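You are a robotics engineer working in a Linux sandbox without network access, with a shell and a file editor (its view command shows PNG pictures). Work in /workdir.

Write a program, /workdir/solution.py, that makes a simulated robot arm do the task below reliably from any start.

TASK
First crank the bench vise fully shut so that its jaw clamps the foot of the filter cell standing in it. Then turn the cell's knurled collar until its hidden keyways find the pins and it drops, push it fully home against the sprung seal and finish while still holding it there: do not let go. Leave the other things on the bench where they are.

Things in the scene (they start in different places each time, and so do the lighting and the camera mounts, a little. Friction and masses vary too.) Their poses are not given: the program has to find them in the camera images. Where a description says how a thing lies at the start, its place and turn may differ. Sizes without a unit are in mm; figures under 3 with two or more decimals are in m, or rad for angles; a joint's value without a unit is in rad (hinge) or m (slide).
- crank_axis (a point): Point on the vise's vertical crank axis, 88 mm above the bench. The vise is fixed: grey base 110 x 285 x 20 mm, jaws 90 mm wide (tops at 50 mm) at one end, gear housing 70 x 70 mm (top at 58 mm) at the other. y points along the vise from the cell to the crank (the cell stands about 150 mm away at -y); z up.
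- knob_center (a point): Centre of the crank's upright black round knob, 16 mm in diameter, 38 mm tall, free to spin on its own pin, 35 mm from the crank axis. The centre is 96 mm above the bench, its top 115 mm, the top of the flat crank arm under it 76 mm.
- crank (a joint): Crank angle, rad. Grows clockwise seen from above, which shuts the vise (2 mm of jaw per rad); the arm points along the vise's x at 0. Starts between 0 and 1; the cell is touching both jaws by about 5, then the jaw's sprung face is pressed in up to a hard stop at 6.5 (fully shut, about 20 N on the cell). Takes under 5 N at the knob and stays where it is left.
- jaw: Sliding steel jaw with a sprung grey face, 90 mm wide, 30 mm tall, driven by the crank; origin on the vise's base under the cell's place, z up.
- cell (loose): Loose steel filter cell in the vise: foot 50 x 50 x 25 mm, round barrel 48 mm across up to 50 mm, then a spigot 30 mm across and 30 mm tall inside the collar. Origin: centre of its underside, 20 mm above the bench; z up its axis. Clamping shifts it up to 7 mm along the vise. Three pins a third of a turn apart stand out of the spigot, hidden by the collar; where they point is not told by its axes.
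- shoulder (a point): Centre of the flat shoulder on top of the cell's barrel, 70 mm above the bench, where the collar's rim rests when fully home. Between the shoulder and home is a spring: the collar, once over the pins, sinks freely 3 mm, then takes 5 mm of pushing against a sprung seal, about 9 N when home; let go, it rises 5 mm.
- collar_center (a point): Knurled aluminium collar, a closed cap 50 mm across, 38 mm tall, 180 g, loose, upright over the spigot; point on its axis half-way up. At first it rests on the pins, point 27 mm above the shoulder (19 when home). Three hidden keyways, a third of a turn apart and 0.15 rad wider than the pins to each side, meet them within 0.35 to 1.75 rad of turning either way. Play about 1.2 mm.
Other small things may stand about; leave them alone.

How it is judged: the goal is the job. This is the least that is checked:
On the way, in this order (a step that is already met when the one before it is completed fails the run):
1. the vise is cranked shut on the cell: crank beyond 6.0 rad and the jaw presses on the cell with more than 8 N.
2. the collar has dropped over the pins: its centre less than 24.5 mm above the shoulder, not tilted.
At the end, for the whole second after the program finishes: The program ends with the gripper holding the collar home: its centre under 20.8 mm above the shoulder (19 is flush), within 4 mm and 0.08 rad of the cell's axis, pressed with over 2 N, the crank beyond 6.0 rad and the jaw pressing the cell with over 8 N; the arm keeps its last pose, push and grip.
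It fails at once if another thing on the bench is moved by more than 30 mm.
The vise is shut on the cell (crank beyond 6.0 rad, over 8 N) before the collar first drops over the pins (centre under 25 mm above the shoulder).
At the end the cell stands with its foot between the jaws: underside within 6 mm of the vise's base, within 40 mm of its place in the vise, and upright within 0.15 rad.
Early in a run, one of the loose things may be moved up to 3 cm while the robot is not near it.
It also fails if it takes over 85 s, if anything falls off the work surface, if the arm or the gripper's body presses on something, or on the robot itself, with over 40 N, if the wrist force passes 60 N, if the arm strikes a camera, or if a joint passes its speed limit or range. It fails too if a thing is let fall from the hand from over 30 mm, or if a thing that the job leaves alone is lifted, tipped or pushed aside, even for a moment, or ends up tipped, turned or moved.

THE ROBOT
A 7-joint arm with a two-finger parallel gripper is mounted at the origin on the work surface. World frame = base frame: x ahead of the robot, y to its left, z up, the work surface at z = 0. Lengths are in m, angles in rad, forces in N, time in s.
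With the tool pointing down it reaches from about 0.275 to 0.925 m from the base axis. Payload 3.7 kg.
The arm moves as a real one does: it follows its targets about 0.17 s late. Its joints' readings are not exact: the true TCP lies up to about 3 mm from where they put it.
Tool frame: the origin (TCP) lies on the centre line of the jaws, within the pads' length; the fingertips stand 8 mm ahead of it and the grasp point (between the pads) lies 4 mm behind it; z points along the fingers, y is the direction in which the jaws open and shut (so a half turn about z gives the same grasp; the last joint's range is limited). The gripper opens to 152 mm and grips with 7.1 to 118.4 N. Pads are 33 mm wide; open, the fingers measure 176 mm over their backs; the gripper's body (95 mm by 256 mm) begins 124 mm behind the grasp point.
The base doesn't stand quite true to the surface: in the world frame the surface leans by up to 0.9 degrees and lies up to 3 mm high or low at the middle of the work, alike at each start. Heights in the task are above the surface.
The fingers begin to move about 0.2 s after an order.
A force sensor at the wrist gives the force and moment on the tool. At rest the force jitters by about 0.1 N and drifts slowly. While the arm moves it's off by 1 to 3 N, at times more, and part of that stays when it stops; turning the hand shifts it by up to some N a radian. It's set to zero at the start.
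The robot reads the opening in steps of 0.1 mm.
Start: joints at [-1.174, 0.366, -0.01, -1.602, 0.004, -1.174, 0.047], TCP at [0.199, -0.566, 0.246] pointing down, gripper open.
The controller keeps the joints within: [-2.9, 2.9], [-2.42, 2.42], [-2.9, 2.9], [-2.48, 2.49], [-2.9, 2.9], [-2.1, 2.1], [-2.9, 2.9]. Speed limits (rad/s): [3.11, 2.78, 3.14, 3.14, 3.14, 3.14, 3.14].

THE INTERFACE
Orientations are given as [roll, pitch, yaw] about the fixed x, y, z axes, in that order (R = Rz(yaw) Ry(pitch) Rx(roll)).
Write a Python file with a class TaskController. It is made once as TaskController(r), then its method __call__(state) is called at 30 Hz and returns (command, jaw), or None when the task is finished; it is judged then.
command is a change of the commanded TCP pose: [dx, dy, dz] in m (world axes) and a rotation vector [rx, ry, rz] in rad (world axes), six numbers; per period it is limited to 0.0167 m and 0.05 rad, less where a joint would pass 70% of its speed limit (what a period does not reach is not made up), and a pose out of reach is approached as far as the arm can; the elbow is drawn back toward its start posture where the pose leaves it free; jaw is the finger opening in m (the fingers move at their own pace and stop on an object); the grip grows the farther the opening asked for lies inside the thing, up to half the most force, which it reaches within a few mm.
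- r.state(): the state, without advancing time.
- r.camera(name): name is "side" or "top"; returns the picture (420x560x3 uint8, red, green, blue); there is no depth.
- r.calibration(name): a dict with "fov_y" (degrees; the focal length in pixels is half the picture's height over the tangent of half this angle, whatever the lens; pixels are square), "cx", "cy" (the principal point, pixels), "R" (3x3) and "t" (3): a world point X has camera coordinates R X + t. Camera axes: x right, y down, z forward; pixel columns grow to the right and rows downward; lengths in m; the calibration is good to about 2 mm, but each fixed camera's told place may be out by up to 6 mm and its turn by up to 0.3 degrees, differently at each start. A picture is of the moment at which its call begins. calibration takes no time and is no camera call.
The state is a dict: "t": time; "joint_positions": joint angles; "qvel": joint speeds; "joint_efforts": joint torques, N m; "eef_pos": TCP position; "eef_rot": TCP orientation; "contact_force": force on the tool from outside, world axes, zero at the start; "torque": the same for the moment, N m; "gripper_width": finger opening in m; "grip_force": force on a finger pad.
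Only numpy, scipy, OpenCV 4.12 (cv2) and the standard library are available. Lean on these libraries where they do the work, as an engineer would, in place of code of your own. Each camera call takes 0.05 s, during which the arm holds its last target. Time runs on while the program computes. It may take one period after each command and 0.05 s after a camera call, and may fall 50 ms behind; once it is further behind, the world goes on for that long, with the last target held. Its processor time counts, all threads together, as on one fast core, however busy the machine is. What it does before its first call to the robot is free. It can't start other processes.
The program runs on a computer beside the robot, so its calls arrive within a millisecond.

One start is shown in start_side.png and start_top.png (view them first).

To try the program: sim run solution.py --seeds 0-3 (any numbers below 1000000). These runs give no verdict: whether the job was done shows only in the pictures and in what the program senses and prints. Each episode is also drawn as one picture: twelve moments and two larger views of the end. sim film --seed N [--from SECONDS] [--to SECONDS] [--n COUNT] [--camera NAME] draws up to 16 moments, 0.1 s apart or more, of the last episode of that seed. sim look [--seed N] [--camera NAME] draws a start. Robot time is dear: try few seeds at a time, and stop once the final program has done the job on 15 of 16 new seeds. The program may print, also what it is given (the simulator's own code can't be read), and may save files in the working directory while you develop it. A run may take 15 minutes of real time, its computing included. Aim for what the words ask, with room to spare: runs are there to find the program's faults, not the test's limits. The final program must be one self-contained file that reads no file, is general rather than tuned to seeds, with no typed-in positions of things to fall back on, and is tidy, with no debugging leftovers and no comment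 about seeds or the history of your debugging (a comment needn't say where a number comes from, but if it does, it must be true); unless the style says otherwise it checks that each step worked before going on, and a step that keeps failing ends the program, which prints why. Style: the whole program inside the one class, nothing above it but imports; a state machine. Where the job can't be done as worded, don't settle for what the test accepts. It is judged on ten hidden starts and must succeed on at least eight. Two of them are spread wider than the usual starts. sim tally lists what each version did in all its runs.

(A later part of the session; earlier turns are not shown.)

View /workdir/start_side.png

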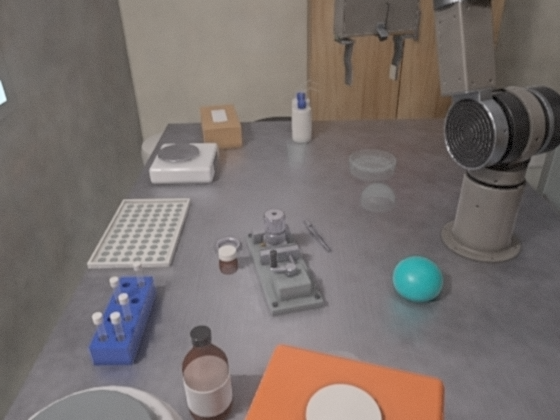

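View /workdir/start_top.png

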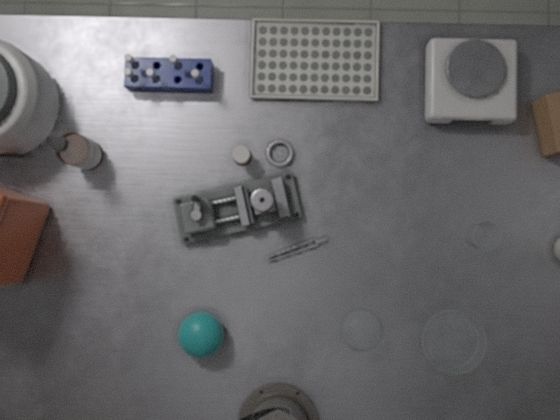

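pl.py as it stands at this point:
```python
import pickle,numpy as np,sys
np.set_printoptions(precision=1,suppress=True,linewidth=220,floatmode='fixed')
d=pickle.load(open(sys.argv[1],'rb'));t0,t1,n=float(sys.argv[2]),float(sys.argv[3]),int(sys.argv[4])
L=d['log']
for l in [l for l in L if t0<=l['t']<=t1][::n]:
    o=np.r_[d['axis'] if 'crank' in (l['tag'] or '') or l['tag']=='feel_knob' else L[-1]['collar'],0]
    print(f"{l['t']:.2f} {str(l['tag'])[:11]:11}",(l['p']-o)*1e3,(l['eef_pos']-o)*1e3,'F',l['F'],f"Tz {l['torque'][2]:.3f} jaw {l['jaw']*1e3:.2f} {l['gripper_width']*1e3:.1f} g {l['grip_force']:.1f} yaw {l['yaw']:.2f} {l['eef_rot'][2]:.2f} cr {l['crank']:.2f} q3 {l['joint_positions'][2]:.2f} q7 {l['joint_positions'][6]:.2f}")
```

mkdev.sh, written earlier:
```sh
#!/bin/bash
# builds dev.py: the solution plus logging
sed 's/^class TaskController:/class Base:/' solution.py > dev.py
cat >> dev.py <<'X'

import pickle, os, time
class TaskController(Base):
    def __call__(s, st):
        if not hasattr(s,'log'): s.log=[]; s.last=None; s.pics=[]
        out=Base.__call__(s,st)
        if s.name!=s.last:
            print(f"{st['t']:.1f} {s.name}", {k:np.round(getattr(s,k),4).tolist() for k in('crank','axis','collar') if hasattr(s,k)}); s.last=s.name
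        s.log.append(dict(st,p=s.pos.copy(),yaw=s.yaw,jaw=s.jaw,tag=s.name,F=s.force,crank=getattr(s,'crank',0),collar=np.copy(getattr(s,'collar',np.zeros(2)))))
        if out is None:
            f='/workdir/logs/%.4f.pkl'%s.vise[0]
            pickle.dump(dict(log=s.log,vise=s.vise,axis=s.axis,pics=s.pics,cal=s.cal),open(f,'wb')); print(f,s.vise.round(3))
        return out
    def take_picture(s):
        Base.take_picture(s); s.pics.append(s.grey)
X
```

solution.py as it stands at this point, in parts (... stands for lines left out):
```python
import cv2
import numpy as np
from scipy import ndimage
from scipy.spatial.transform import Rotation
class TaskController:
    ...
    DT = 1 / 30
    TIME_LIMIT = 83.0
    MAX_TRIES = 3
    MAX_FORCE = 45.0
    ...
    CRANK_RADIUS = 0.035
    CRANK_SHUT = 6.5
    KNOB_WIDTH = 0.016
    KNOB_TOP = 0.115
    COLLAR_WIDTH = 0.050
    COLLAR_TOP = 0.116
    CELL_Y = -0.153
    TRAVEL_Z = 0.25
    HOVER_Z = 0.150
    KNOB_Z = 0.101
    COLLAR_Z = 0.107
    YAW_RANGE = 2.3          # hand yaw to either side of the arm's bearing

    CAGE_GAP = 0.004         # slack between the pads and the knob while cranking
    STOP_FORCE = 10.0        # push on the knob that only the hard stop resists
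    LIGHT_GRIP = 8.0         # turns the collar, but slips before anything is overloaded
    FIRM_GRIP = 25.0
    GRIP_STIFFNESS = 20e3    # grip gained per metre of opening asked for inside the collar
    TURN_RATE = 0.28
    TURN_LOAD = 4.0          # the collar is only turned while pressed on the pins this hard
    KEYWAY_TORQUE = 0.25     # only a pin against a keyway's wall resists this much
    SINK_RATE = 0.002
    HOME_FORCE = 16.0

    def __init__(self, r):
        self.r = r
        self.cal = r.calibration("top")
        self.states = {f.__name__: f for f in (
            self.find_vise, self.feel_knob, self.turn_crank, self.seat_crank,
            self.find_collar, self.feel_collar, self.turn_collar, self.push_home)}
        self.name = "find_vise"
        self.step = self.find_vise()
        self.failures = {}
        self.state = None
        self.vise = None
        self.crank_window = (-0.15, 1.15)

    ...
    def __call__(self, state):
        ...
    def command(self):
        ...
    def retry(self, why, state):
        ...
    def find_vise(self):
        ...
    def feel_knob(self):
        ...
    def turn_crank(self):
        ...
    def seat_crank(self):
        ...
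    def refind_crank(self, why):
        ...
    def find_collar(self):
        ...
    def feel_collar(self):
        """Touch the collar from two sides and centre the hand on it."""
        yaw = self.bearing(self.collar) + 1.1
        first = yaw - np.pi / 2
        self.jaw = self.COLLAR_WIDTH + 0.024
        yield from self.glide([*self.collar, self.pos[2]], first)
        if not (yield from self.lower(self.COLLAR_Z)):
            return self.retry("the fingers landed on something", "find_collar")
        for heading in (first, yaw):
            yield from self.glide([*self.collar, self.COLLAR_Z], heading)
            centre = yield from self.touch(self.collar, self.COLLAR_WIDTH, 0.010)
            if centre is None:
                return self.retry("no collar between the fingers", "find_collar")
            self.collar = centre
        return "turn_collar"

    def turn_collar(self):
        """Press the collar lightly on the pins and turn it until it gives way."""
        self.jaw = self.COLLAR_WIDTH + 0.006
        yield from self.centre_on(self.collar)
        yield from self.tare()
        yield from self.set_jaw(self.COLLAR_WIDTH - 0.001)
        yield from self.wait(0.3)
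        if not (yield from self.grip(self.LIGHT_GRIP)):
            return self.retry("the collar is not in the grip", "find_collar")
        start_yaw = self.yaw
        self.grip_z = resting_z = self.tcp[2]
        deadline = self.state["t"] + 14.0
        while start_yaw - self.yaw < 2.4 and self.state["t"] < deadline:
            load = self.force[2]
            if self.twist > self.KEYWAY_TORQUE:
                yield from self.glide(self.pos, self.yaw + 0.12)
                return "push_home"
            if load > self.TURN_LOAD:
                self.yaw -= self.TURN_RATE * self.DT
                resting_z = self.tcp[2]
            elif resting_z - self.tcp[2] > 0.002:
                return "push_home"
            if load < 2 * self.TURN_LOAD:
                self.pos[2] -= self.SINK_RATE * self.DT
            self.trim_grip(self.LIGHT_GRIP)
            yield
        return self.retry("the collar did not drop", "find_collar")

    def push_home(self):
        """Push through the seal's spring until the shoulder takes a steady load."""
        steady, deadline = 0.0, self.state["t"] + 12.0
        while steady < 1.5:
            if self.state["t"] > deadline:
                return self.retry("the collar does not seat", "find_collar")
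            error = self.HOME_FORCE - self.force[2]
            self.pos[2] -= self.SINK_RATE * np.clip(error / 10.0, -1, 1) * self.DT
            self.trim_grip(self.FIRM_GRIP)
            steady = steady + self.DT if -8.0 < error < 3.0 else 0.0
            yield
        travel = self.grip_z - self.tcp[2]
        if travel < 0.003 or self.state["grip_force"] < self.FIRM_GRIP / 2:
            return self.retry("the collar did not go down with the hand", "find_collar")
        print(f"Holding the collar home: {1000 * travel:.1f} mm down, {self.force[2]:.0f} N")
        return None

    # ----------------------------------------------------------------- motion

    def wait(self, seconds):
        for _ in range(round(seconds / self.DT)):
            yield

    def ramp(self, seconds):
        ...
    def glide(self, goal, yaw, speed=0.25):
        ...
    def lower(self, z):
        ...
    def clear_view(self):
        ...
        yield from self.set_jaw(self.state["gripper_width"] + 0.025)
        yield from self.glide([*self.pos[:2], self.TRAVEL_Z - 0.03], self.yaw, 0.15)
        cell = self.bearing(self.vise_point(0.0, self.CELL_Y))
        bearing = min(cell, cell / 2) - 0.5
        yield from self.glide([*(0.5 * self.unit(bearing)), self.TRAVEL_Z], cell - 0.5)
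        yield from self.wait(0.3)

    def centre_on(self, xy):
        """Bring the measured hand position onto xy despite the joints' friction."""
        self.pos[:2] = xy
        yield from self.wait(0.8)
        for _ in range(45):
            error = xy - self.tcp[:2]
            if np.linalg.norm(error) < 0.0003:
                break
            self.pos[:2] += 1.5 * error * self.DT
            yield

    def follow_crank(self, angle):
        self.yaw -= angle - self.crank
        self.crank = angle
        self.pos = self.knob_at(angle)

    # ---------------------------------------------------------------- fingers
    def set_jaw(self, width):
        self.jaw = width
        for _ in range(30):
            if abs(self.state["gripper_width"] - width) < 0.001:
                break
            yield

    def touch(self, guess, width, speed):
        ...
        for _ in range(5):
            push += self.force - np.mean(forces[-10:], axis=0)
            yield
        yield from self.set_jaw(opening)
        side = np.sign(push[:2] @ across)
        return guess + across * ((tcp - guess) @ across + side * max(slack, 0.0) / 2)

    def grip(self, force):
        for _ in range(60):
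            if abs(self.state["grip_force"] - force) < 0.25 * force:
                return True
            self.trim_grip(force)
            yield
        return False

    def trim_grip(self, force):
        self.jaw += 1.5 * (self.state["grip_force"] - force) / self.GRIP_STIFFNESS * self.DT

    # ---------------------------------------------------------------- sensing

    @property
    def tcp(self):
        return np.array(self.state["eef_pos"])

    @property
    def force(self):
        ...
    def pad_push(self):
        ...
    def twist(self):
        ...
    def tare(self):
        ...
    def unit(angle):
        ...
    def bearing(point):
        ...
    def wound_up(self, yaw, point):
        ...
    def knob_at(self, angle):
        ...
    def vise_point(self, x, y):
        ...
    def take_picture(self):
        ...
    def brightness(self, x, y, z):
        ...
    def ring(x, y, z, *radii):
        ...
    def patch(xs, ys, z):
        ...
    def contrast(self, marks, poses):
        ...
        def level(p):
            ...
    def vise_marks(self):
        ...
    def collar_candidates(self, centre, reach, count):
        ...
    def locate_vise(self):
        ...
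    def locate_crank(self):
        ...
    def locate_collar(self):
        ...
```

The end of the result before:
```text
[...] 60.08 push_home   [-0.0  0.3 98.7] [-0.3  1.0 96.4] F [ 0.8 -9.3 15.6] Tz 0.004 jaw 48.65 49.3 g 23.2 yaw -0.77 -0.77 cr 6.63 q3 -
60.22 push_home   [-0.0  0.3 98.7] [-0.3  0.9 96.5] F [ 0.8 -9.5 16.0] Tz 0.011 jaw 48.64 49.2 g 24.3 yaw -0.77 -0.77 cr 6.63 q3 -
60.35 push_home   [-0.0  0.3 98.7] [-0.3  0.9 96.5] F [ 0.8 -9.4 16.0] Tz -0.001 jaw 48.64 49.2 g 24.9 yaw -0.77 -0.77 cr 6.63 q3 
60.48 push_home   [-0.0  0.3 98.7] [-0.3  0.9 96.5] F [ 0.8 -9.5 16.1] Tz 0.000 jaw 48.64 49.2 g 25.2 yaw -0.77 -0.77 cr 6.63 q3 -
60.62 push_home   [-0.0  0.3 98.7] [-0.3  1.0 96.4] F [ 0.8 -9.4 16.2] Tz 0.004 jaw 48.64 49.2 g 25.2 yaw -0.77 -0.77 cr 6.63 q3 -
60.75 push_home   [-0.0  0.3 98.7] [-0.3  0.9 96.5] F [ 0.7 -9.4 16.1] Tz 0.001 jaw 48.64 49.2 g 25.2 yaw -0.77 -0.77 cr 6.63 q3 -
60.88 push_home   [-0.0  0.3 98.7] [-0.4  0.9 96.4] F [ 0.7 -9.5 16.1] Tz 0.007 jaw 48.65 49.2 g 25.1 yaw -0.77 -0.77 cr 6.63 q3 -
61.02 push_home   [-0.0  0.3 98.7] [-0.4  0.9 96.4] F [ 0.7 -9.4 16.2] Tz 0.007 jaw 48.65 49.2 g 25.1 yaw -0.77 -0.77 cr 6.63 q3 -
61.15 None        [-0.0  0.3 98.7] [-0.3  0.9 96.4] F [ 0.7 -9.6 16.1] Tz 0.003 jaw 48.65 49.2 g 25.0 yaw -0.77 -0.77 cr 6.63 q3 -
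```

```bash
cd /workdir; python3 - <<'E'
s=open('solution.py').read()
def rep(a,b):
    global s
    assert s.count(a)==1,a
    s=s.replace(a,b)
def between(a,b,new):
    global s
    i=s.index(a);j=s.index(b,i);s=s[:i]+new+s[j:]
between("    LIGHT_GRIP =","    def __init__",'''    LIGHT_GRIP = 11.0        # turns the collar, but slips before anything is overloaded
    GRIP_STIFFNESS = 20e3    # grip gained per metre of opening asked for inside the collar
    TURN_RATE = 0.28
    PIN_LOAD = 8.0           # press on the pins while looking for the keyways
    KEYWAY_TORQUE = 0.25     # only a pin against a keyway's wall resists this much
    SINK_RATE = 0.002
    HOME_FORCE = 16.0        # well over the seal's 9 N

''')
rep("        yaw = self.bearing(self.collar) + 1.1\n","        yaw = self.collar_yaw = self.bearing(self.collar) + 1.1\n")
rep("self.jaw = self.COLLAR_WIDTH + 0.024","self.jaw = self.COLLAR_WIDTH + 0.022")
rep("self.COLLAR_WIDTH, 0.010)","self.COLLAR_WIDTH, 0.013)")
between("    def turn_collar","    # ----------------------------------------------------------------- motion",'''    def turn_collar(self):
        """Press the collar lightly on the pins and turn it until it gives way.

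        The turn never pauses: each change of pace makes the hand wander sideways.
        """
        yield from self.set_jaw(self.COLLAR_WIDTH + 0.014)
        yield from self.glide([*self.collar, self.COLLAR_Z], self.collar_yaw)
        if not (yield from self.grip_collar(0.001, 0.3)):
            return self.retry("the collar is not in the grip", "find_collar")
        turning, resting_z = False, self.tcp[2]
        while self.collar_yaw - self.yaw < 2.4 and self.pos[2] > self.COLLAR_Z - 0.015:
            if self.force[2] > 0.6 * self.PIN_LOAD:
                turning, resting_z = True, self.tcp[2]
            if resting_z - self.tcp[2] > 0.0015 or self.twist > self.KEYWAY_TORQUE:
                return "push_home"
            if turning:
                self.yaw -= self.TURN_RATE * self.DT
            if self.force[2] < self.PIN_LOAD:
                self.pos[2] -= self.SINK_RATE * self.DT
            self.jaw += 1.5 * (self.state["grip_force"] - self.LIGHT_GRIP) / self.GRIP_STIFFNESS * self.DT
            yield
        return self.retry("the collar did not drop", "turn_collar")

    def push_home(self):
        """Let the arm settle, grip firmly and push until the shoulder takes a steady load."""
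        yield from self.set_jaw(self.COLLAR_WIDTH + 0.014)
        self.pos[2] = self.COLLAR_Z - 0.003
        if not (yield from self.grip_collar(0.002, 1.8)):
            return self.retry("the collar is not in the grip", "find_collar")
        start_z, steady, deadline = self.tcp[2], 0.0, self.state["t"] + 10.0
        while steady < 1.0:
            if self.state["t"] > deadline:
                return self.retry("the push does not settle", "push_home")
            error = self.HOME_FORCE - self.force[2]
            self.pos[2] -= self.SINK_RATE * np.clip(error / 10.0, -1, 1) * self.DT
            steady = steady + self.DT if -8.0 < error < 3.0 else 0.0
            yield
        travel = start_z - self.tcp[2]
        if travel < 0.003:
            return self.retry("no spring under the collar, it is still on the pins", "turn_collar")
        print(f"Holding the collar home: pushed {1000 * travel:.1f} mm, {self.force[2]:.0f} N")
        return None

''')
between("    def centre_on","    def follow_crank",'''    def centre_on(self, xy):
        """Bring the measured hand position onto xy despite the joints' friction."""
        for _ in range(30):
            error = xy - self.tcp[:2]
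            if np.linalg.norm(error) < 0.0004:
                break
            self.pos[:2] += 1.5 * error * self.DT
            yield

''')
between("    def grip(self","    # ---------------------------------------------------------------- sensing",'''    def grip_collar(self, squeeze, settle):
        """Centre the hand, zero the force and close on the collar; False if it is not there."""
        yield from self.wait(settle)
        yield from self.centre_on(self.collar)
        yield from self.tare()
        yield from self.set_jaw(self.COLLAR_WIDTH - squeeze)
        yield from self.wait(0.2)
        return self.state["grip_force"] > self.LIGHT_GRIP / 2

''')
rep('''        for _ in range(30):
            if abs(self.state["gripper_width"] - width) < 0.001:''','''        for _ in range(18):
            if abs(self.state["gripper_width"] - width) < 0.001:''')
open('solution.py','w').write(s)
E
./mkdev.sh; sim run dev.py --seeds 0-2 | cut -c1-150; for f in 0.5690 0.5835; do python3 - <<E
import pickle,subprocess
L=pickle.load(open('logs/$f.pkl','rb'))['log'];t=[l['t'] for l in L if l['tag']=='push_home'][0]
print(subprocess.getoutput(f'python3 pl.py logs/$f.pkl {t-1.6} 90 4|cut -c1-126'))
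E
done
```

```text
seed 0: ran (53.68 s, 0.34 s of it while the program computed)
  peaks (forces smoothed over 0.04 s; joint_speed as a share of its limit): {'wrist_N': 22.61, 'joint_speed': 0.41}
  printed:
    0.0 feel_knob {'crank': 0.78, 'axis': [0.569, 0.0352]}
    13.1 turn_crank {'crank': 0.78, 'axis': [0.5625, 0.034]}
    24.6 seat_crank {'crank': 6.0567, 'axis': [0.5625, 0.034]}
    27.5 find_collar {'crank': 6.5967, 'axis': [0.5625, 0.034]}
    30.7 feel_collar {'crank': 6.5967, 'axis': [0.5625, 0.034], 'collar': [0.5081, -0.1074]}
    41.4 turn_collar {'crank': 6.5967, 'axis': [0.5625, 0.034], 'collar': [0.5087, -0.1085]}
    45.1 push_home {'crank': 6.5967, 'axis': [0.5625, 0.034], 'collar': [0.5087, -0.1085]}
    Holding the collar home: pushed 5.1 mm, 20 N
    52.4 None {'crank': 6.5967, 'axis': [0.5625, 0.034], 'collar': [0.5087, -0.1085]}
    /workdir/logs/0.5690.pkl [ 0.569  0.035 -0.391]
seed 1: ran (64.08 s, 0.32 s of it while the program computed)
  peaks (forces smoothed over 0.04 s; joint_speed as a share of its limit): {'wrist_N': 30.84, 'joint_speed': 0.41}
  printed:
    0.0 feel_knob {'crank': 0.33, 'axis': [0.5015, 0.0889]}
    12.9 turn_crank {'crank': 0.33, 'axis': [0.5045, 0.0803]}
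    29.1 seat_crank {'crank': 6.0567, 'axis': [0.5045, 0.0803]}
    32.1 find_collar {'crank': 6.63, 'axis': [0.5045, 0.0803]}
    35.2 feel_collar {'crank': 6.63, 'axis': [0.5045, 0.0803], 'collar': [0.5321, -0.0698]}
    46.0 turn_collar {'crank': 6.63, 'axis': [0.5045, 0.0803], 'collar': [0.5324, -0.0705]}
    54.0 push_home {'crank': 6.63, 'axis': [0.5045, 0.0803], 'collar': [0.5324, -0.0705]}
    Holding the collar home: pushed 5.1 mm, 16 N
    62.8 None {'crank': 6.63, 'axis': [0.5045, 0.0803], 'collar': [0.5324, -0.0705]}
    /workdir/logs/0.5015.pkl [0.502 0.089 0.195]
seed 2: ran (60.04 s, 0.38 s of it while the program computed)
  peaks (forces smoothed over 0.04 s; joint_speed as a share of its limit): {'wrist_N': 23.84, 'joint_speed': 0.42}
  printed:
    0.0 feel_knob {'crank': 0.57, 'axis': [0.5835, 0.1122]}
    13.1 turn_crank {'crank': 0.57, 'axis': [0.5757, 0.1106]}
    28.2 seat_crank {'crank': 6.0567, 'axis': [0.5757, 0.1106]}
    31.2 find_collar {'crank': 6.6167, 'axis': [0.5757, 0.1106]}
    34.4 feel_collar {'crank': 6.6167, 'axis': [0.5757, 0.1106], 'collar': [0.5631, -0.0397]}
    45.1 turn_collar {'crank': 6.6167, 'axis': [0.5757, 0.1106], 'collar': [0.5637, -0.0412]}
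    50.3 push_home {'crank': 6.6167, 'axis': [0.5757, 0.1106], 'collar': [0.5637, -0.0412]}
    Holding the collar home: pushed 5.1 mm, 21 N
    58.7 None {'crank': 6.6167, 'axis': [0.5757, 0.1106], 'collar': [0.5637, -0.0412]}
    /workdir/logs/0.5835.pkl [ 0.584  0.112 -0.096]
seed 0 drawn, picture: /workdir/pics/film_24_0.png
seed 1 drawn, picture: /workdir/pics/film_24_1.png
seed 2 drawn, picture: /workdir/pics/film_24_2.png
3 run
43.54 turn_collar [ -0.0   0.2 106.5] [  0.0  -0.3 107.6] F [-0.4  0.5  1.3] Tz 0.082 jaw 49.12 49.5 g 18.1 yaw 0.89 0.89 cr 6
43.67 turn_collar [ -0.0   0.2 106.3] [  0.0  -0.3 107.5] F [-0.4  0.6  3.6] Tz 0.074 jaw 49.19 49.5 g 16.6 yaw 0.89 0.89 cr 6
43.81 turn_collar [ -0.0   0.2 106.0] [  0.0  -0.3 107.4] F [-0.4  0.7  6.1] Tz 0.072 jaw 49.23 49.5 g 15.0 yaw 0.87 0.89 cr 6
43.94 turn_collar [ -0.0   0.2 105.7] [  0.0  -0.3 107.3] F [-0.6  0.4  7.9] Tz 0.108 jaw 49.26 49.5 g 13.6 yaw 0.84 0.88 cr 6
44.08 turn_collar [ -0.0   0.2 105.7] [  0.2  -0.4 107.2] F [-0.8  0.3  9.8] Tz 0.118 jaw 49.28 49.5 g 12.6 yaw 0.80 0.86 cr 6
44.21 turn_collar [ -0.0   0.2 105.7] [  0.3  -0.5 107.2] F [-0.6  0.6 10.2] Tz 0.113 jaw 49.29 49.6 g 12.0 yaw 0.76 0.82 cr 6
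44.34 turn_collar [ -0.0   0.2 105.7] [  0.5  -0.6 107.1] F [-1.3  0.5  9.1] Tz 0.101 jaw 49.30 49.6 g 11.6 yaw 0.72 0.78 cr 6
44.48 turn_collar [ -0.0   0.2 105.7] [  0.7  -0.6 107.1] F [-0.0  0.8  7.8] Tz 0.078 jaw 49.31 49.6 g 11.4 yaw 0.69 0.75 cr 6
44.61 turn_collar [ -0.0   0.2 105.4] [  0.7  -0.6 107.0] F [0.4 0.0 6.8] Tz 0.061 jaw 49.31 49.6 g 11.2 yaw 0.65 0.71 cr 6.60
44.74 turn_collar [ -0.0   0.2 105.1] [  0.6  -0.5 106.7] F [-0.4  0.9  4.5] Tz 0.037 jaw 49.31 49.6 g 11.2 yaw 0.61 0.67 cr 6
44.88 turn_collar [ -0.0   0.2 104.9] [ -0.1  -0.3 106.1] F [-0.1  1.0  2.3] Tz 0.001 jaw 49.31 49.6 g 11.1 yaw 0.57 0.63 cr 6
45.01 turn_collar [ -0.0   0.2 104.6] [ -0.3  -0.3 105.6] F [ 0.6  0.5 -0.1] Tz 0.022 jaw 49.31 49.6 g 11.1 yaw 0.54 0.59 cr 6
45.14 push_home   [ -0.0   0.2 104.4] [ -0.5  -0.1 105.2] F [-0.1  1.1 -1.2] Tz 0.053 jaw 64.00 49.6 g 11.0 yaw 0.51 0.56 cr 6
45.27 push_home   [ -0.0   0.2 104.4] [ -0.7  -0.1 104.9] F [-0.6  1.8 -1.7] Tz 0.062 jaw 64.00 49.6 g 11.0 yaw 0.51 0.52 cr 6
45.41 push_home   [ -0.0   0.2 104.4] [ -0.6  -0.1 104.9] F [-0.7  2.0  0.4] Tz 0.071 jaw 64.00 57.1 g 0.0 yaw 0.51 0.51 cr 6.
45.54 push_home   [ -0.0   0.2 104.0] [ -0.6  -0.1 105.0] F [-0.6  1.7  0.1] Tz 0.069 jaw 64.00 63.6 g 0.0 yaw 0.51 0.51 cr 6.
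45.67 push_home   [ -0.0   0.2 104.0] [ -0.6  -0.1 105.0] F [-0.8  1.9  0.2] Tz 0.064 jaw 64.00 63.9 g 0.0 yaw 0.51 0.51 cr 6.
45.81 push_home   [ -0.0   0.2 104.0] [ -0.5   0.3 104.9] F [-0.8  1.7  0.2] Tz 0.068 jaw 64.00 64.1 g 0.0 yaw 0.51 0.51 cr 6.
45.94 push_home   [ -0.0   0.2 104.0] [  0.5   2.3 104.6] F [-0.4  2.2 -0.4] Tz 0.061 jaw 64.00 64.1 g 0.0 yaw 0.51 0.51 cr 6.
46.08 push_home   [ -0.0   0.2 104.0] [  1.3   2.0 104.4] F [-0.6  2.2  0.1] Tz 0.074 jaw 64.00 64.1 g 0.0 yaw 0.51 0.51 cr 6.
46.21 push_home   [ -0.0   0.2 104.0] [  1.4   0.5 104.4] F [-0.6  1.7  0.3] Tz 0.066 jaw 64.00 64.1 g 0.0 yaw 0.51 0.51 cr 6.
46.34 push_home   [ -0.0   0.2 104.0] [  1.6  -0.2 104.4] F [-0.7  2.0 -0.1] Tz 0.065 jaw 64.00 64.1 g 0.0 yaw 0.51 0.51 cr 6.
46.48 push_home   [ -0.0   0.2 104.0] [  1.8  -0.5 104.3] F [-0.8  1.8 -0.1] Tz 0.065 jaw 64.00 64.1 g 0.0 yaw 0.51 0.51 cr 6.
46.61 push_home   [ -0.0   0.2 104.0] [  1.5  -0.6 104.1] F [-0.3  1.7  0.1] Tz 0.069 jaw 64.00 64.1 g 0.0 yaw 0.51 0.51 cr 6.
46.74 push_home   [ -0.0   0.2 104.0] [  0.1  -0.4 103.3] F [-0.9  1.8  0.0] Tz 0.069 jaw 64.00 64.1 g 0.0 yaw 0.51 0.51 cr 6.
46.88 push_home   [ -0.0   0.2 104.0] [  0.0  -0.3 103.9] F [-0.4  2.1  0.3] Tz 0.063 jaw 64.00 64.1 g 0.0 yaw 0.51 0.51 cr 6.
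47.01 push_home   [ -0.0   0.2 104.0] [  0.1  -0.3 104.6] F [-0.6  2.0  0.1] Tz 0.070 jaw 64.00 64.1 g 0.0 yaw 0.51 0.51 cr 6.
47.14 push_home   [ -0.0   0.2 104.0] [  0.1  -0.3 104.8] F [-0.5  2.2  0.2] Tz 0.062 jaw 64.00 64.1 g 0.0 yaw 0.51 0.51 cr 6.
47.27 push_home   [ -0.0   0.2 104.0] [ -0.0  -0.3 104.7] F [-0.6  2.3  0.2] Tz 0.072 jaw 64.00 64.1 g 0.0 yaw 0.51 0.51 cr 6.
47.41 push_home   [ -0.0   0.2 104.0] [ -0.1  -0.2 104.7] F [-0.6  2.1  0.3] Tz 0.072 jaw 64.00 64.1 g 0.0 yaw 0.51 0.51 cr 6.
47.54 push_home   [ -0.0   0.2 104.0] [ -0.1  -0.2 104.7] F [-0.0 -0.0 -0.1] Tz 0.066 jaw 48.00 64.1 g 0.0 yaw 0.51 0.51 cr 6.
47.67 push_home   [ -0.0   0.2 104.0] [ -0.1  -0.2 104.7] F [-0.6  0.1  0.0] Tz 0.068 jaw 48.00 64.1 g 0.0 yaw 0.51 0.51 cr 6.
47.81 push_home   [ -0.0   0.2 104.0] [  0.3  -0.3 104.7] F [-0.1 -0.2  0.0] Tz 0.064 jaw 48.00 52.1 g 0.0 yaw 0.51 0.51 cr 6.
47.94 push_home   [ -0.0   0.2 104.0] [  0.3  -0.3 104.7] F [-0.2 -0.3  0.2] Tz 0.057 jaw 48.00 49.0 g 43.5 yaw 0.51 0.51 cr 6
48.08 push_home   [ -0.0   0.2 104.0] [  0.3  -0.3 104.7] F [-0.1  0.5 -0.1] Tz 0.062 jaw 48.00 49.0 g 44.2 yaw 0.51 0.51 cr 6
48.21 push_home   [ -0.0   0.2 104.0] [  0.3  -0.3 104.7] F [-0.1  0.1 -0.1] Tz 0.065 jaw 48.00 49.0 g 44.2 yaw 0.51 0.51 cr 6
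48.34 push_home   [ -0.0   0.2 103.9] [  0.3  -0.3 104.7] F [ 0.1  0.2 -0.4] Tz 0.066 jaw 48.00 49.0 g 44.2 yaw 0.51 0.51 cr 6
48.48 push_home   [ -0.0   0.2 103.6] [  0.3  -0.3 104.7] F [0.2 0.2 0.6] Tz 0.065 jaw 48.00 49.0 g 44.2 yaw 0.51 0.51 cr 6.60
48.61 push_home   [ -0.0   0.2 103.3] [  0.3  -0.3 104.6] F [ 1.1 -0.1  0.8] Tz 0.064 jaw 48.00 49.0 g 44.3 yaw 0.51 0.51 cr 6
48.74 push_home   [ -0.0   0.2 103.1] [  0.1  -0.3 104.5] F [ 1.6 -0.1  0.9] Tz 0.061 jaw 48.00 49.0 g 44.3 yaw 0.51 0.51 cr 6
48.88 push_home   [ -0.0   0.2 102.8] [  0.1  -0.3 104.2] F [0.7 0.3 1.3] Tz 0.070 jaw 48.00 49.0 g 44.2 yaw 0.51 0.51 cr 6.60
49.01 push_home   [ -0.0   0.2 102.5] [  0.1  -0.3 104.1] F [0.6 0.3 1.6] Tz 0.063 jaw 48.00 49.0 g 44.2 yaw 0.51 0.51 cr 6.60
49.14 push_home   [ -0.0   0.2 102.3] [  0.1  -0.3 103.9] F [0.1 0.4 1.8] Tz 0.076 jaw 48.00 49.0 g 44.2 yaw 0.51 0.51 cr 6.60
49.27 push_home   [ -0.0   0.2 102.0] [  0.1  -0.3 103.8] F [-0.1  0.3  1.9] Tz 0.068 jaw 48.00 49.0 g 44.2 yaw 0.51 0.51 cr 6
49.41 push_home   [ -0.0   0.2 101.7] [  0.1  -0.3 103.6] F [-0.3  0.2  2.1] Tz 0.069 jaw 48.00 49.0 g 44.2 yaw 0.51 0.51 cr 6
49.54 push_home   [ -0.0   0.2 101.5] [  0.1  -0.3 103.5] F [-0.7  0.3  2.2] Tz 0.060 jaw 48.00 49.0 g 44.2 yaw 0.51 0.51 cr 6
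49.67 push_home   [ -0.0   0.2 101.2] [  0.1  -0.3 103.4] F [-0.9  0.3  2.2] Tz 0.072 jaw 48.00 49.0 g 44.2 yaw 0.51 0.51 cr 6
49.81 push_home   [ -0.0   0.2 100.9] [  0.2  -0.3 103.2] F [-1.5  0.2  2.4] Tz 0.069 jaw 48.00 49.0 g 44.2 yaw 0.51 0.51 cr 6
49.94 push_home   [ -0.0   0.2 100.7] [  0.2  -0.3 103.1] F [-2.0  0.2  2.6] Tz 0.064 jaw 48.00 49.0 g 44.2 yaw 0.51 0.51 cr 6
50.08 push_home   [ -0.0   0.2 100.4] [  0.2  -0.3 103.0] F [-2.4  0.3  2.7] Tz 0.071 jaw 48.00 49.0 g 44.2 yaw 0.51 0.51 cr 6
50.21 push_home   [ -0.0   0.2 100.1] [  0.2  -0.3 102.5] F [-2.8  0.5  3.6] Tz 0.065 jaw 48.00 49.0 g 44.2 yaw 0.51 0.51 cr 6
50.34 push_home   [-0.0  0.2 99.9] [  0.2  -0.3 101.4] F [-2.5  0.5  4.6] Tz 0.065 jaw 48.00 49.0 g 44.2 yaw 0.51 0.51 cr 6.60
50.48 push_home   [-0.0  0.2 99.6] [  0.1  -0.3 100.8] F [-2.7  0.5  5.0] Tz 0.071 jaw 48.00 49.0 g 44.2 yaw 0.51 0.51 cr 6.60
50.61 push_home   [-0.0  0.2 99.3] [  0.2  -0.3 100.6] F [-2.7  0.7  5.5] Tz 0.068 jaw 48.00 49.0 g 44.2 yaw 0.51 0.51 cr 6.60
50.74 push_home   [-0.0  0.2 99.1] [  0.1  -0.3 100.3] F [-2.6  0.7  5.8] Tz 0.058 jaw 48.00 49.0 g 44.2 yaw 0.51 0.51 cr 6.60
50.88 push_home   [-0.0  0.2 98.8] [  0.2  -0.3 100.1] F [-3.0  0.7  6.1] Tz 0.069 jaw 48.00 49.0 g 44.2 yaw 0.51 0.51 cr 6.60
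51.01 push_home   [-0.0  0.2 98.5] [ 0.2 -0.3 99.8] F [-2.8  0.6  6.4] Tz 0.063 jaw 48.00 49.0 g 44.2 yaw 0.51 0.51 cr 6.60 q3
51.14 push_home   [-0.0  0.2 98.3] [ 0.2 -0.3 99.7] F [-3.6  1.0 10.4] Tz 0.058 jaw 48.00 49.0 g 44.2 yaw 0.51 0.51 cr 6.60 q3
51.27 push_home   [-0.0  0.2 98.2] [ 0.2 -0.3 99.7] F [-4.0  1.2 12.5] Tz 0.060 jaw 48.00 49.0 g 44.2 yaw 0.51 0.51 cr 6.60 q3
51.41 push_home   [-0.0  0.2 98.1] [ 0.2 -0.3 99.6] F [-4.5  1.4 14.1] Tz 0.069 jaw 48.00 49.0 g 44.2 yaw 0.51 0.51 cr 6.60 q3
51.54 push_home   [-0.0  0.2 98.1] [ 0.2 -0.3 99.6] F [-5.0  1.6 15.2] Tz 0.068 jaw 48.00 49.0 g 44.2 yaw 0.51 0.51 cr 6.60 q3
51.67 push_home   [-0.0  0.2 98.1] [ 0.2 -0.3 99.6] F [-5.3  1.7 16.1] Tz 0.068 jaw 48.00 49.0 g 44.2 yaw 0.51 0.51 cr 6.60 q3
51.81 push_home   [-0.0  0.2 98.1] [ 0.2 -0.3 99.6] F [-5.7  1.9 17.0] Tz 0.070 jaw 48.00 49.0 g 44.2 yaw 0.51 0.51 cr 6.60 q3
51.94 push_home   [-0.0  0.2 98.2] [ 0.2 -0.3 99.6] F [-6.2  2.0 17.8] Tz 0.062 jaw 48.00 49.0 g 44.2 yaw 0.51 0.51 cr 6.60 q3
52.08 push_home   [-0.0  0.2 98.2] [ 0.2 -0.3 99.6] F [-6.5  2.2 18.7] Tz 0.071 jaw 48.00 49.0 g 44.2 yaw 0.51 0.51 cr 6.60 q3
52.21 push_home   [-0.0  0.2 98.3] [ 0.2 -0.3 99.6] F [-6.9  2.3 19.2] Tz 0.068 jaw 48.00 49.0 g 44.2 yaw 0.51 0.51 cr 6.60 q3
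52.34 push_home   [-0.0  0.2 98.4] [ 0.2 -0.3 99.6] F [-7.2  2.4 19.9] Tz 0.069 jaw 48.00 49.0 g 44.2 yaw 0.51 0.51 cr 6.60 q3
48.71 turn_collar [ -0.0   0.2 105.7] [  1.1  -0.7 107.2] F [ 0.4 -0.0  8.7] Tz 0.043 jaw 49.65 49.9 g 11.3 yaw 0.68 0.74 cr 6
48.84 turn_collar [ -0.0   0.2 105.7] [  1.0  -0.6 107.2] F [-0.3 -0.1  9.0] Tz 0.043 jaw 49.65 49.9 g 11.2 yaw 0.65 0.71 cr 6
48.98 turn_collar [ -0.0   0.2 105.7] [  1.0  -0.7 107.2] F [ 0.1 -0.1  9.0] Tz 0.043 jaw 49.65 49.9 g 11.1 yaw 0.61 0.67 cr 6
49.11 turn_collar [ -0.0   0.2 105.7] [  1.0  -0.7 107.2] F [0.0 0.1 8.9] Tz 0.032 jaw 49.65 49.9 g 11.1 yaw 0.57 0.63 cr 6.62
49.24 turn_collar [ -0.0   0.2 105.7] [  1.0  -0.6 107.2] F [ 0.0 -0.3  8.9] Tz 0.035 jaw 49.65 49.9 g 11.1 yaw 0.53 0.60 cr 6
49.38 turn_collar [ -0.0   0.2 105.7] [  1.0  -0.6 107.1] F [ 0.4 -0.5  8.5] Tz 0.029 jaw 49.65 49.9 g 11.0 yaw 0.50 0.56 cr 6
49.51 turn_collar [ -0.0   0.2 105.5] [  1.1  -0.6 107.1] F [ 1.0 -0.7  7.5] Tz 0.018 jaw 49.65 49.9 g 11.0 yaw 0.46 0.52 cr 6
49.64 turn_collar [ -0.0   0.2 105.3] [  1.2  -0.7 107.0] F [ 1.9 -0.7  7.3] Tz 0.003 jaw 49.65 49.9 g 11.0 yaw 0.42 0.48 cr 6
49.77 turn_collar [ -0.0   0.2 105.0] [  1.3  -0.8 106.8] F [ 2.6 -0.9  5.5] Tz -0.016 jaw 49.65 49.9 g 11.0 yaw 0.39 0.45 cr 
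49.91 turn_collar [ -0.0   0.2 104.7] [  1.1  -0.9 106.5] F [ 2.5 -1.6  5.5] Tz -0.031 jaw 49.65 49.9 g 11.0 yaw 0.35 0.41 cr 
50.04 turn_collar [ -0.0   0.2 104.5] [  0.9  -0.7 106.1] F [ 2.5 -1.8  3.9] Tz -0.076 jaw 49.65 49.9 g 11.0 yaw 0.31 0.37 cr 
50.17 turn_collar [ -0.0   0.2 104.2] [  0.2  -0.4 105.4] F [ 1.8 -1.1  0.8] Tz -0.117 jaw 49.65 49.9 g 10.9 yaw 0.27 0.33 cr 
50.31 push_home   [ -0.0   0.2 104.0] [ -0.4  -0.2 104.7] F [ 3.5 -0.6  1.4] Tz -0.024 jaw 64.00 49.9 g 10.9 yaw 0.25 0.29 cr 
50.44 push_home   [ -0.0   0.2 104.0] [ -0.4  -0.2 104.6] F [ 1.6 -0.2  1.0] Tz 0.011 jaw 64.00 49.9 g 10.9 yaw 0.25 0.26 cr 6
50.58 push_home   [ -0.0   0.2 104.0] [ -0.4  -0.2 104.6] F [ 1.3 -0.2  0.2] Tz 0.001 jaw 64.00 57.4 g 0.0 yaw 0.25 0.25 cr 6.
50.71 push_home   [ -0.0   0.2 104.0] [ -0.4  -0.0 104.5] F [ 0.9 -1.5 -0.1] Tz -0.003 jaw 64.00 63.6 g 0.0 yaw 0.25 0.24 cr 6
50.84 push_home   [ -0.0   0.2 104.0] [  0.2   3.0 104.0] F [ 1.0  1.0 -0.6] Tz 0.002 jaw 64.00 63.9 g 0.0 yaw 0.25 0.24 cr 6.
50.98 push_home   [ -0.0   0.2 104.0] [  0.8   2.3 103.7] F [ 1.0 -0.1  0.1] Tz 0.003 jaw 64.00 64.1 g 0.0 yaw 0.25 0.25 cr 6.
51.11 push_home   [ -0.0   0.2 104.0] [  1.1   0.9 103.4] F [ 0.9  0.1 -0.2] Tz -0.004 jaw 64.00 64.1 g 0.0 yaw 0.25 0.25 cr 6
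51.24 push_home   [ -0.0   0.2 104.0] [  1.2   0.0 103.4] F [ 0.9  0.0 -0.5] Tz -0.002 jaw 64.00 64.1 g 0.0 yaw 0.25 0.25 cr 6
51.38 push_home   [ -0.0   0.2 104.0] [ -0.1  -0.2 104.1] F [ 1.0 -0.1 -0.1] Tz 0.003 jaw 64.00 64.1 g 0.0 yaw 0.25 0.25 cr 6.
51.51 push_home   [ -0.0   0.2 104.0] [  0.2  -0.4 104.7] F [ 1.3 -0.3  0.0] Tz -0.004 jaw 64.00 64.1 g 0.0 yaw 0.25 0.25 cr 6
51.64 push_home   [ -0.0   0.2 104.0] [  0.1  -0.3 104.8] F [ 1.1 -0.3  0.2] Tz 0.002 jaw 64.00 64.1 g 0.0 yaw 0.25 0.25 cr 6.
51.77 push_home   [ -0.0   0.2 104.0] [  0.0  -0.3 104.7] F [ 1.2 -0.3  0.2] Tz -0.001 jaw 64.00 64.1 g 0.0 yaw 0.25 0.25 cr 6
51.91 push_home   [ -0.0   0.2 104.0] [  0.0  -0.3 104.7] F [ 1.1 -0.2  0.0] Tz 0.000 jaw 64.00 64.1 g 0.0 yaw 0.25 0.25 cr 6.
52.04 push_home   [ -0.0   0.2 104.0] [  0.0  -0.3 104.7] F [ 1.3 -0.3  0.1] Tz 0.003 jaw 64.00 64.1 g 0.0 yaw 0.25 0.25 cr 6.
52.17 push_home   [ -0.0   0.2 104.0] [  0.0  -0.3 104.7] F [ 1.2 -0.2  0.1] Tz 0.006 jaw 64.00 64.1 g 0.0 yaw 0.25 0.25 cr 6.
52.31 push_home   [ -0.0   0.2 104.0] [  0.0  -0.3 104.7] F [ 1.2 -0.2  0.1] Tz -0.005 jaw 64.00 64.1 g 0.0 yaw 0.25 0.25 cr 6
52.44 push_home   [ -0.0   0.2 104.0] [  0.0  -0.3 104.7] F [ 1.2 -0.1  0.2] Tz -0.002 jaw 64.00 64.1 g 0.0 yaw 0.25 0.25 cr 6
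52.58 push_home   [ -0.0   0.2 104.0] [  0.1  -0.3 104.7] F [ 1.1 -0.2 -0.0] Tz 0.000 jaw 64.00 64.1 g 0.0 yaw 0.25 0.25 cr 6.
52.71 push_home   [ -0.0   0.2 104.0] [  0.1  -0.3 104.7] F [ 0.0 -0.1 -0.0] Tz 0.001 jaw 48.00 64.1 g 0.0 yaw 0.25 0.25 cr 6.
52.84 push_home   [ -0.0   0.2 104.0] [  0.0  -0.3 104.7] F [0.1 0.0 0.1] Tz -0.003 jaw 48.00 64.1 g 0.0 yaw 0.25 0.25 cr 6.62
52.98 push_home   [ -0.0   0.2 104.0] [  0.1  -0.3 104.7] F [-0.0 -0.0  0.1] Tz 0.003 jaw 48.00 52.1 g 0.0 yaw 0.25 0.25 cr 6.
53.11 push_home   [ -0.0   0.2 104.0] [  0.0  -0.2 104.7] F [ 0.5 -0.1 -0.3] Tz -0.004 jaw 48.00 49.2 g 51.7 yaw 0.25 0.25 cr 
53.24 push_home   [ -0.0   0.2 104.0] [  0.0  -0.3 104.7] F [ 0.8 -0.1 -0.7] Tz -0.003 jaw 48.00 49.2 g 52.4 yaw 0.25 0.25 cr 
53.38 push_home   [ -0.0   0.2 104.0] [ -0.0  -0.3 104.7] F [ 0.8  0.0 -0.7] Tz -0.004 jaw 48.00 49.2 g 52.4 yaw 0.25 0.25 cr 
53.51 push_home   [ -0.0   0.2 103.9] [ -0.0  -0.3 104.7] F [-0.3  0.3  0.4] Tz 0.006 jaw 48.00 49.2 g 52.4 yaw 0.25 0.25 cr 6
53.64 push_home   [ -0.0   0.2 103.6] [ -0.0  -0.3 104.7] F [-0.5  0.4  0.5] Tz 0.003 jaw 48.00 49.2 g 52.4 yaw 0.25 0.25 cr 6
53.77 push_home   [ -0.0   0.2 103.3] [ -0.0  -0.3 104.5] F [-0.5  0.6  0.7] Tz -0.004 jaw 48.00 49.2 g 52.4 yaw 0.25 0.25 cr 
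53.91 push_home   [ -0.0   0.2 103.1] [ -0.0  -0.3 104.2] F [-0.7  0.4  1.0] Tz -0.004 jaw 48.00 49.2 g 52.4 yaw 0.25 0.25 cr 
54.04 push_home   [ -0.0   0.2 102.8] [  0.0  -0.3 104.0] F [-0.9  0.4  1.5] Tz 0.002 jaw 48.00 49.2 g 52.4 yaw 0.25 0.25 cr 6
54.17 push_home   [ -0.0   0.2 102.5] [ -0.0  -0.3 103.7] F [-1.2  0.4  1.8] Tz -0.001 jaw 48.00 49.2 g 52.4 yaw 0.25 0.25 cr 
54.31 push_home   [ -0.0   0.2 102.3] [ -0.0  -0.3 103.5] F [-1.3  0.4  2.0] Tz -0.004 jaw 48.00 49.2 g 52.4 yaw 0.25 0.25 cr 
54.44 push_home   [ -0.0   0.2 102.0] [ -0.0  -0.3 103.3] F [-1.3  0.3  2.2] Tz -0.001 jaw 48.00 49.2 g 52.4 yaw 0.25 0.25 cr 
54.58 push_home   [ -0.0   0.2 101.7] [ -0.0  -0.3 103.0] F [-1.6  0.2  2.4] Tz 0.003 jaw 48.00 49.2 g 52.4 yaw 0.25 0.25 cr 6
54.71 push_home   [ -0.0   0.2 101.5] [ -0.0  -0.3 102.8] F [-1.9  0.3  2.8] Tz -0.006 jaw 48.00 49.2 g 52.4 yaw 0.25 0.25 cr 
54.84 push_home   [ -0.0   0.2 101.2] [ -0.0  -0.3 102.6] F [-2.3  0.3  3.1] Tz -0.004 jaw 48.00 49.2 g 52.4 yaw 0.25 0.25 cr 
54.98 push_home   [ -0.0   0.2 100.9] [ -0.0  -0.3 102.4] F [-2.6  0.3  3.3] Tz -0.002 jaw 48.00 49.2 g 52.4 yaw 0.25 0.25 cr 
55.11 push_home   [ -0.0   0.2 100.7] [  0.0  -0.3 102.2] F [-2.9  0.3  3.5] Tz -0.006 jaw 48.00 49.2 g 52.4 yaw 0.25 0.25 cr 
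55.24 push_home   [ -0.0   0.2 100.4] [  0.0  -0.3 102.1] F [-3.2  0.4  4.0] Tz -0.012 jaw 48.00 49.2 g 52.4 yaw 0.25 0.25 cr 
55.38 push_home   [ -0.0   0.2 100.1] [  0.0  -0.3 101.9] F [-3.5  0.4  4.1] Tz -0.003 jaw 48.00 49.2 g 52.4 yaw 0.25 0.25 cr 
55.51 push_home   [-0.0  0.2 99.9] [  0.0  -0.3 101.7] F [-3.8  0.5  4.3] Tz -0.004 jaw 48.00 49.2 g 52.4 yaw 0.25 0.25 cr 6.6
55.64 push_home   [-0.0  0.2 99.6] [  0.0  -0.3 101.5] F [-4.1  0.5  4.4] Tz -0.003 jaw 48.00 49.2 g 52.4 yaw 0.25 0.25 cr 6.6
55.77 push_home   [-0.0  0.2 99.3] [  0.0  -0.3 101.3] F [-4.4  0.6  4.7] Tz 0.003 jaw 48.00 49.2 g 52.4 yaw 0.25 0.25 cr 6.62
55.91 push_home   [-0.0  0.2 99.1] [  0.2  -0.3 101.2] F [-4.4  0.5  5.1] Tz -0.010 jaw 48.00 49.2 g 52.4 yaw 0.25 0.25 cr 6.6
56.04 push_home   [-0.0  0.2 98.8] [  0.5  -0.3 101.1] F [-4.5  0.3  4.7] Tz -0.002 jaw 48.00 49.2 g 52.4 yaw 0.25 0.25 cr 6.6
56.17 push_home   [-0.0  0.2 98.5] [  0.5  -0.3 101.0] F [-4.6  0.3  5.1] Tz -0.018 jaw 48.00 49.2 g 52.4 yaw 0.25 0.25 cr 6.6
56.31 push_home   [-0.0  0.2 98.3] [  0.5  -0.3 100.8] F [-4.6  0.3  5.2] Tz -0.007 jaw 48.00 49.2 g 52.4 yaw 0.25 0.25 cr 6.6
56.44 push_home   [-0.0  0.2 98.0] [  0.5  -0.3 100.6] F [-4.7  0.5  5.2] Tz -0.005 jaw 48.00 49.2 g 52.4 yaw 0.25 0.25 cr 6.6
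56.58 push_home   [-0.0  0.2 97.7] [  0.5  -0.3 100.5] F [-4.9  0.5  5.6] Tz -0.009 jaw 48.00 49.2 g 52.4 yaw 0.25 0.25 cr 6.6
56.71 push_home   [-0.0  0.2 97.5] [  0.5  -0.3 100.4] F [-4.8  0.4  5.6] Tz 0.001 jaw 48.00 49.2 g 52.4 yaw 0.25 0.25 cr 6.62
56.84 push_home   [-0.0  0.2 97.2] [  0.5  -0.4 100.2] F [-4.8  0.3  5.7] Tz -0.006 jaw 48.00 49.2 g 52.4 yaw 0.25 0.25 cr 6.6
56.98 push_home   [-0.0  0.2 96.9] [  0.5  -0.3 100.1] F [-4.9  0.3  5.8] Tz -0.006 jaw 48.00 49.2 g 52.4 yaw 0.25 0.25 cr 6.6
57.11 push_home   [-0.0  0.2 96.7] [  0.5  -0.3 100.0] F [-5.0  0.4  6.0] Tz -0.006 jaw 48.00 49.2 g 52.4 yaw 0.25 0.25 cr 6.6
57.24 push_home   [-0.0  0.2 96.4] [ 0.5 -0.3 99.8] F [-5.3  0.2  6.0] Tz 0.003 jaw 48.00 49.2 g 52.4 yaw 0.25 0.25 cr 6.62 q3
57.38 push_home   [-0.0  0.2 96.1] [ 0.5 -0.4 99.7] F [-5.5  0.3  7.0] Tz -0.007 jaw 48.00 49.2 g 52.4 yaw 0.25 0.25 cr 6.62 q
57.51 push_home   [-0.0  0.2 96.0] [ 0.6 -0.3 99.7] F [-5.8  0.6  9.7] Tz 0.008 jaw 48.00 49.2 g 52.4 yaw 0.25 0.25 cr 6.62 q3
57.64 push_home   [-0.0  0.2 95.8] [ 0.6 -0.3 99.7] F [-6.4  0.8 12.1] Tz 0.001 jaw 48.00 49.2 g 52.5 yaw 0.25 0.25 cr 6.62 q3
57.77 push_home   [-0.0  0.2 95.8] [ 0.6 -0.4 99.6] F [-6.8  1.0 14.2] Tz -0.001 jaw 48.00 49.2 g 52.5 yaw 0.25 0.25 cr 6.62 q
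57.91 push_home   [-0.0  0.2 95.7] [ 0.7 -0.3 99.6] F [-7.3  1.2 16.2] Tz 0.004 jaw 48.00 49.2 g 52.5 yaw 0.25 0.25 cr 6.62 q3
58.04 push_home   [-0.0  0.2 95.8] [ 0.7 -0.4 99.6] F [-7.8  1.3 17.7] Tz -0.007 jaw 48.00 49.2 g 52.5 yaw 0.25 0.25 cr 6.62 q
58.17 push_home   [-0.0  0.2 95.8] [ 0.7 -0.3 99.6] F [-7.2  1.3 18.1] Tz -0.009 jaw 48.00 49.2 g 52.5 yaw 0.25 0.25 cr 6.62 q
58.31 push_home   [-0.0  0.2 95.9] [ 0.8 -0.4 99.6] F [-8.0  1.5 19.3] Tz -0.002 jaw 48.00 49.2 g 52.5 yaw 0.25 0.25 cr 6.62 q
58.44 push_home   [-0.0  0.2 96.0] [ 0.7 -0.4 99.6] F [-8.4  1.6 20.5] Tz 0.000 jaw 48.00 49.2 g 52.5 yaw 0.25 0.25 cr 6.62 q3
58.58 push_home   [-0.0  0.2 96.1] [ 0.8 -0.4 99.6] F [-8.9  1.7 21.2] Tz -0.004 jaw 48.00 49.2 g 52.5 yaw 0.25 0.25 cr 6.62 q
58.71 push_home   [-0.0  0.2 96.3] [ 0.8 -0.4 99.6] F [-7.5  1.6 20.9] Tz -0.007 jaw 48.00 49.2 g 52.5 yaw 0.25 0.25 cr 6.62 q
```

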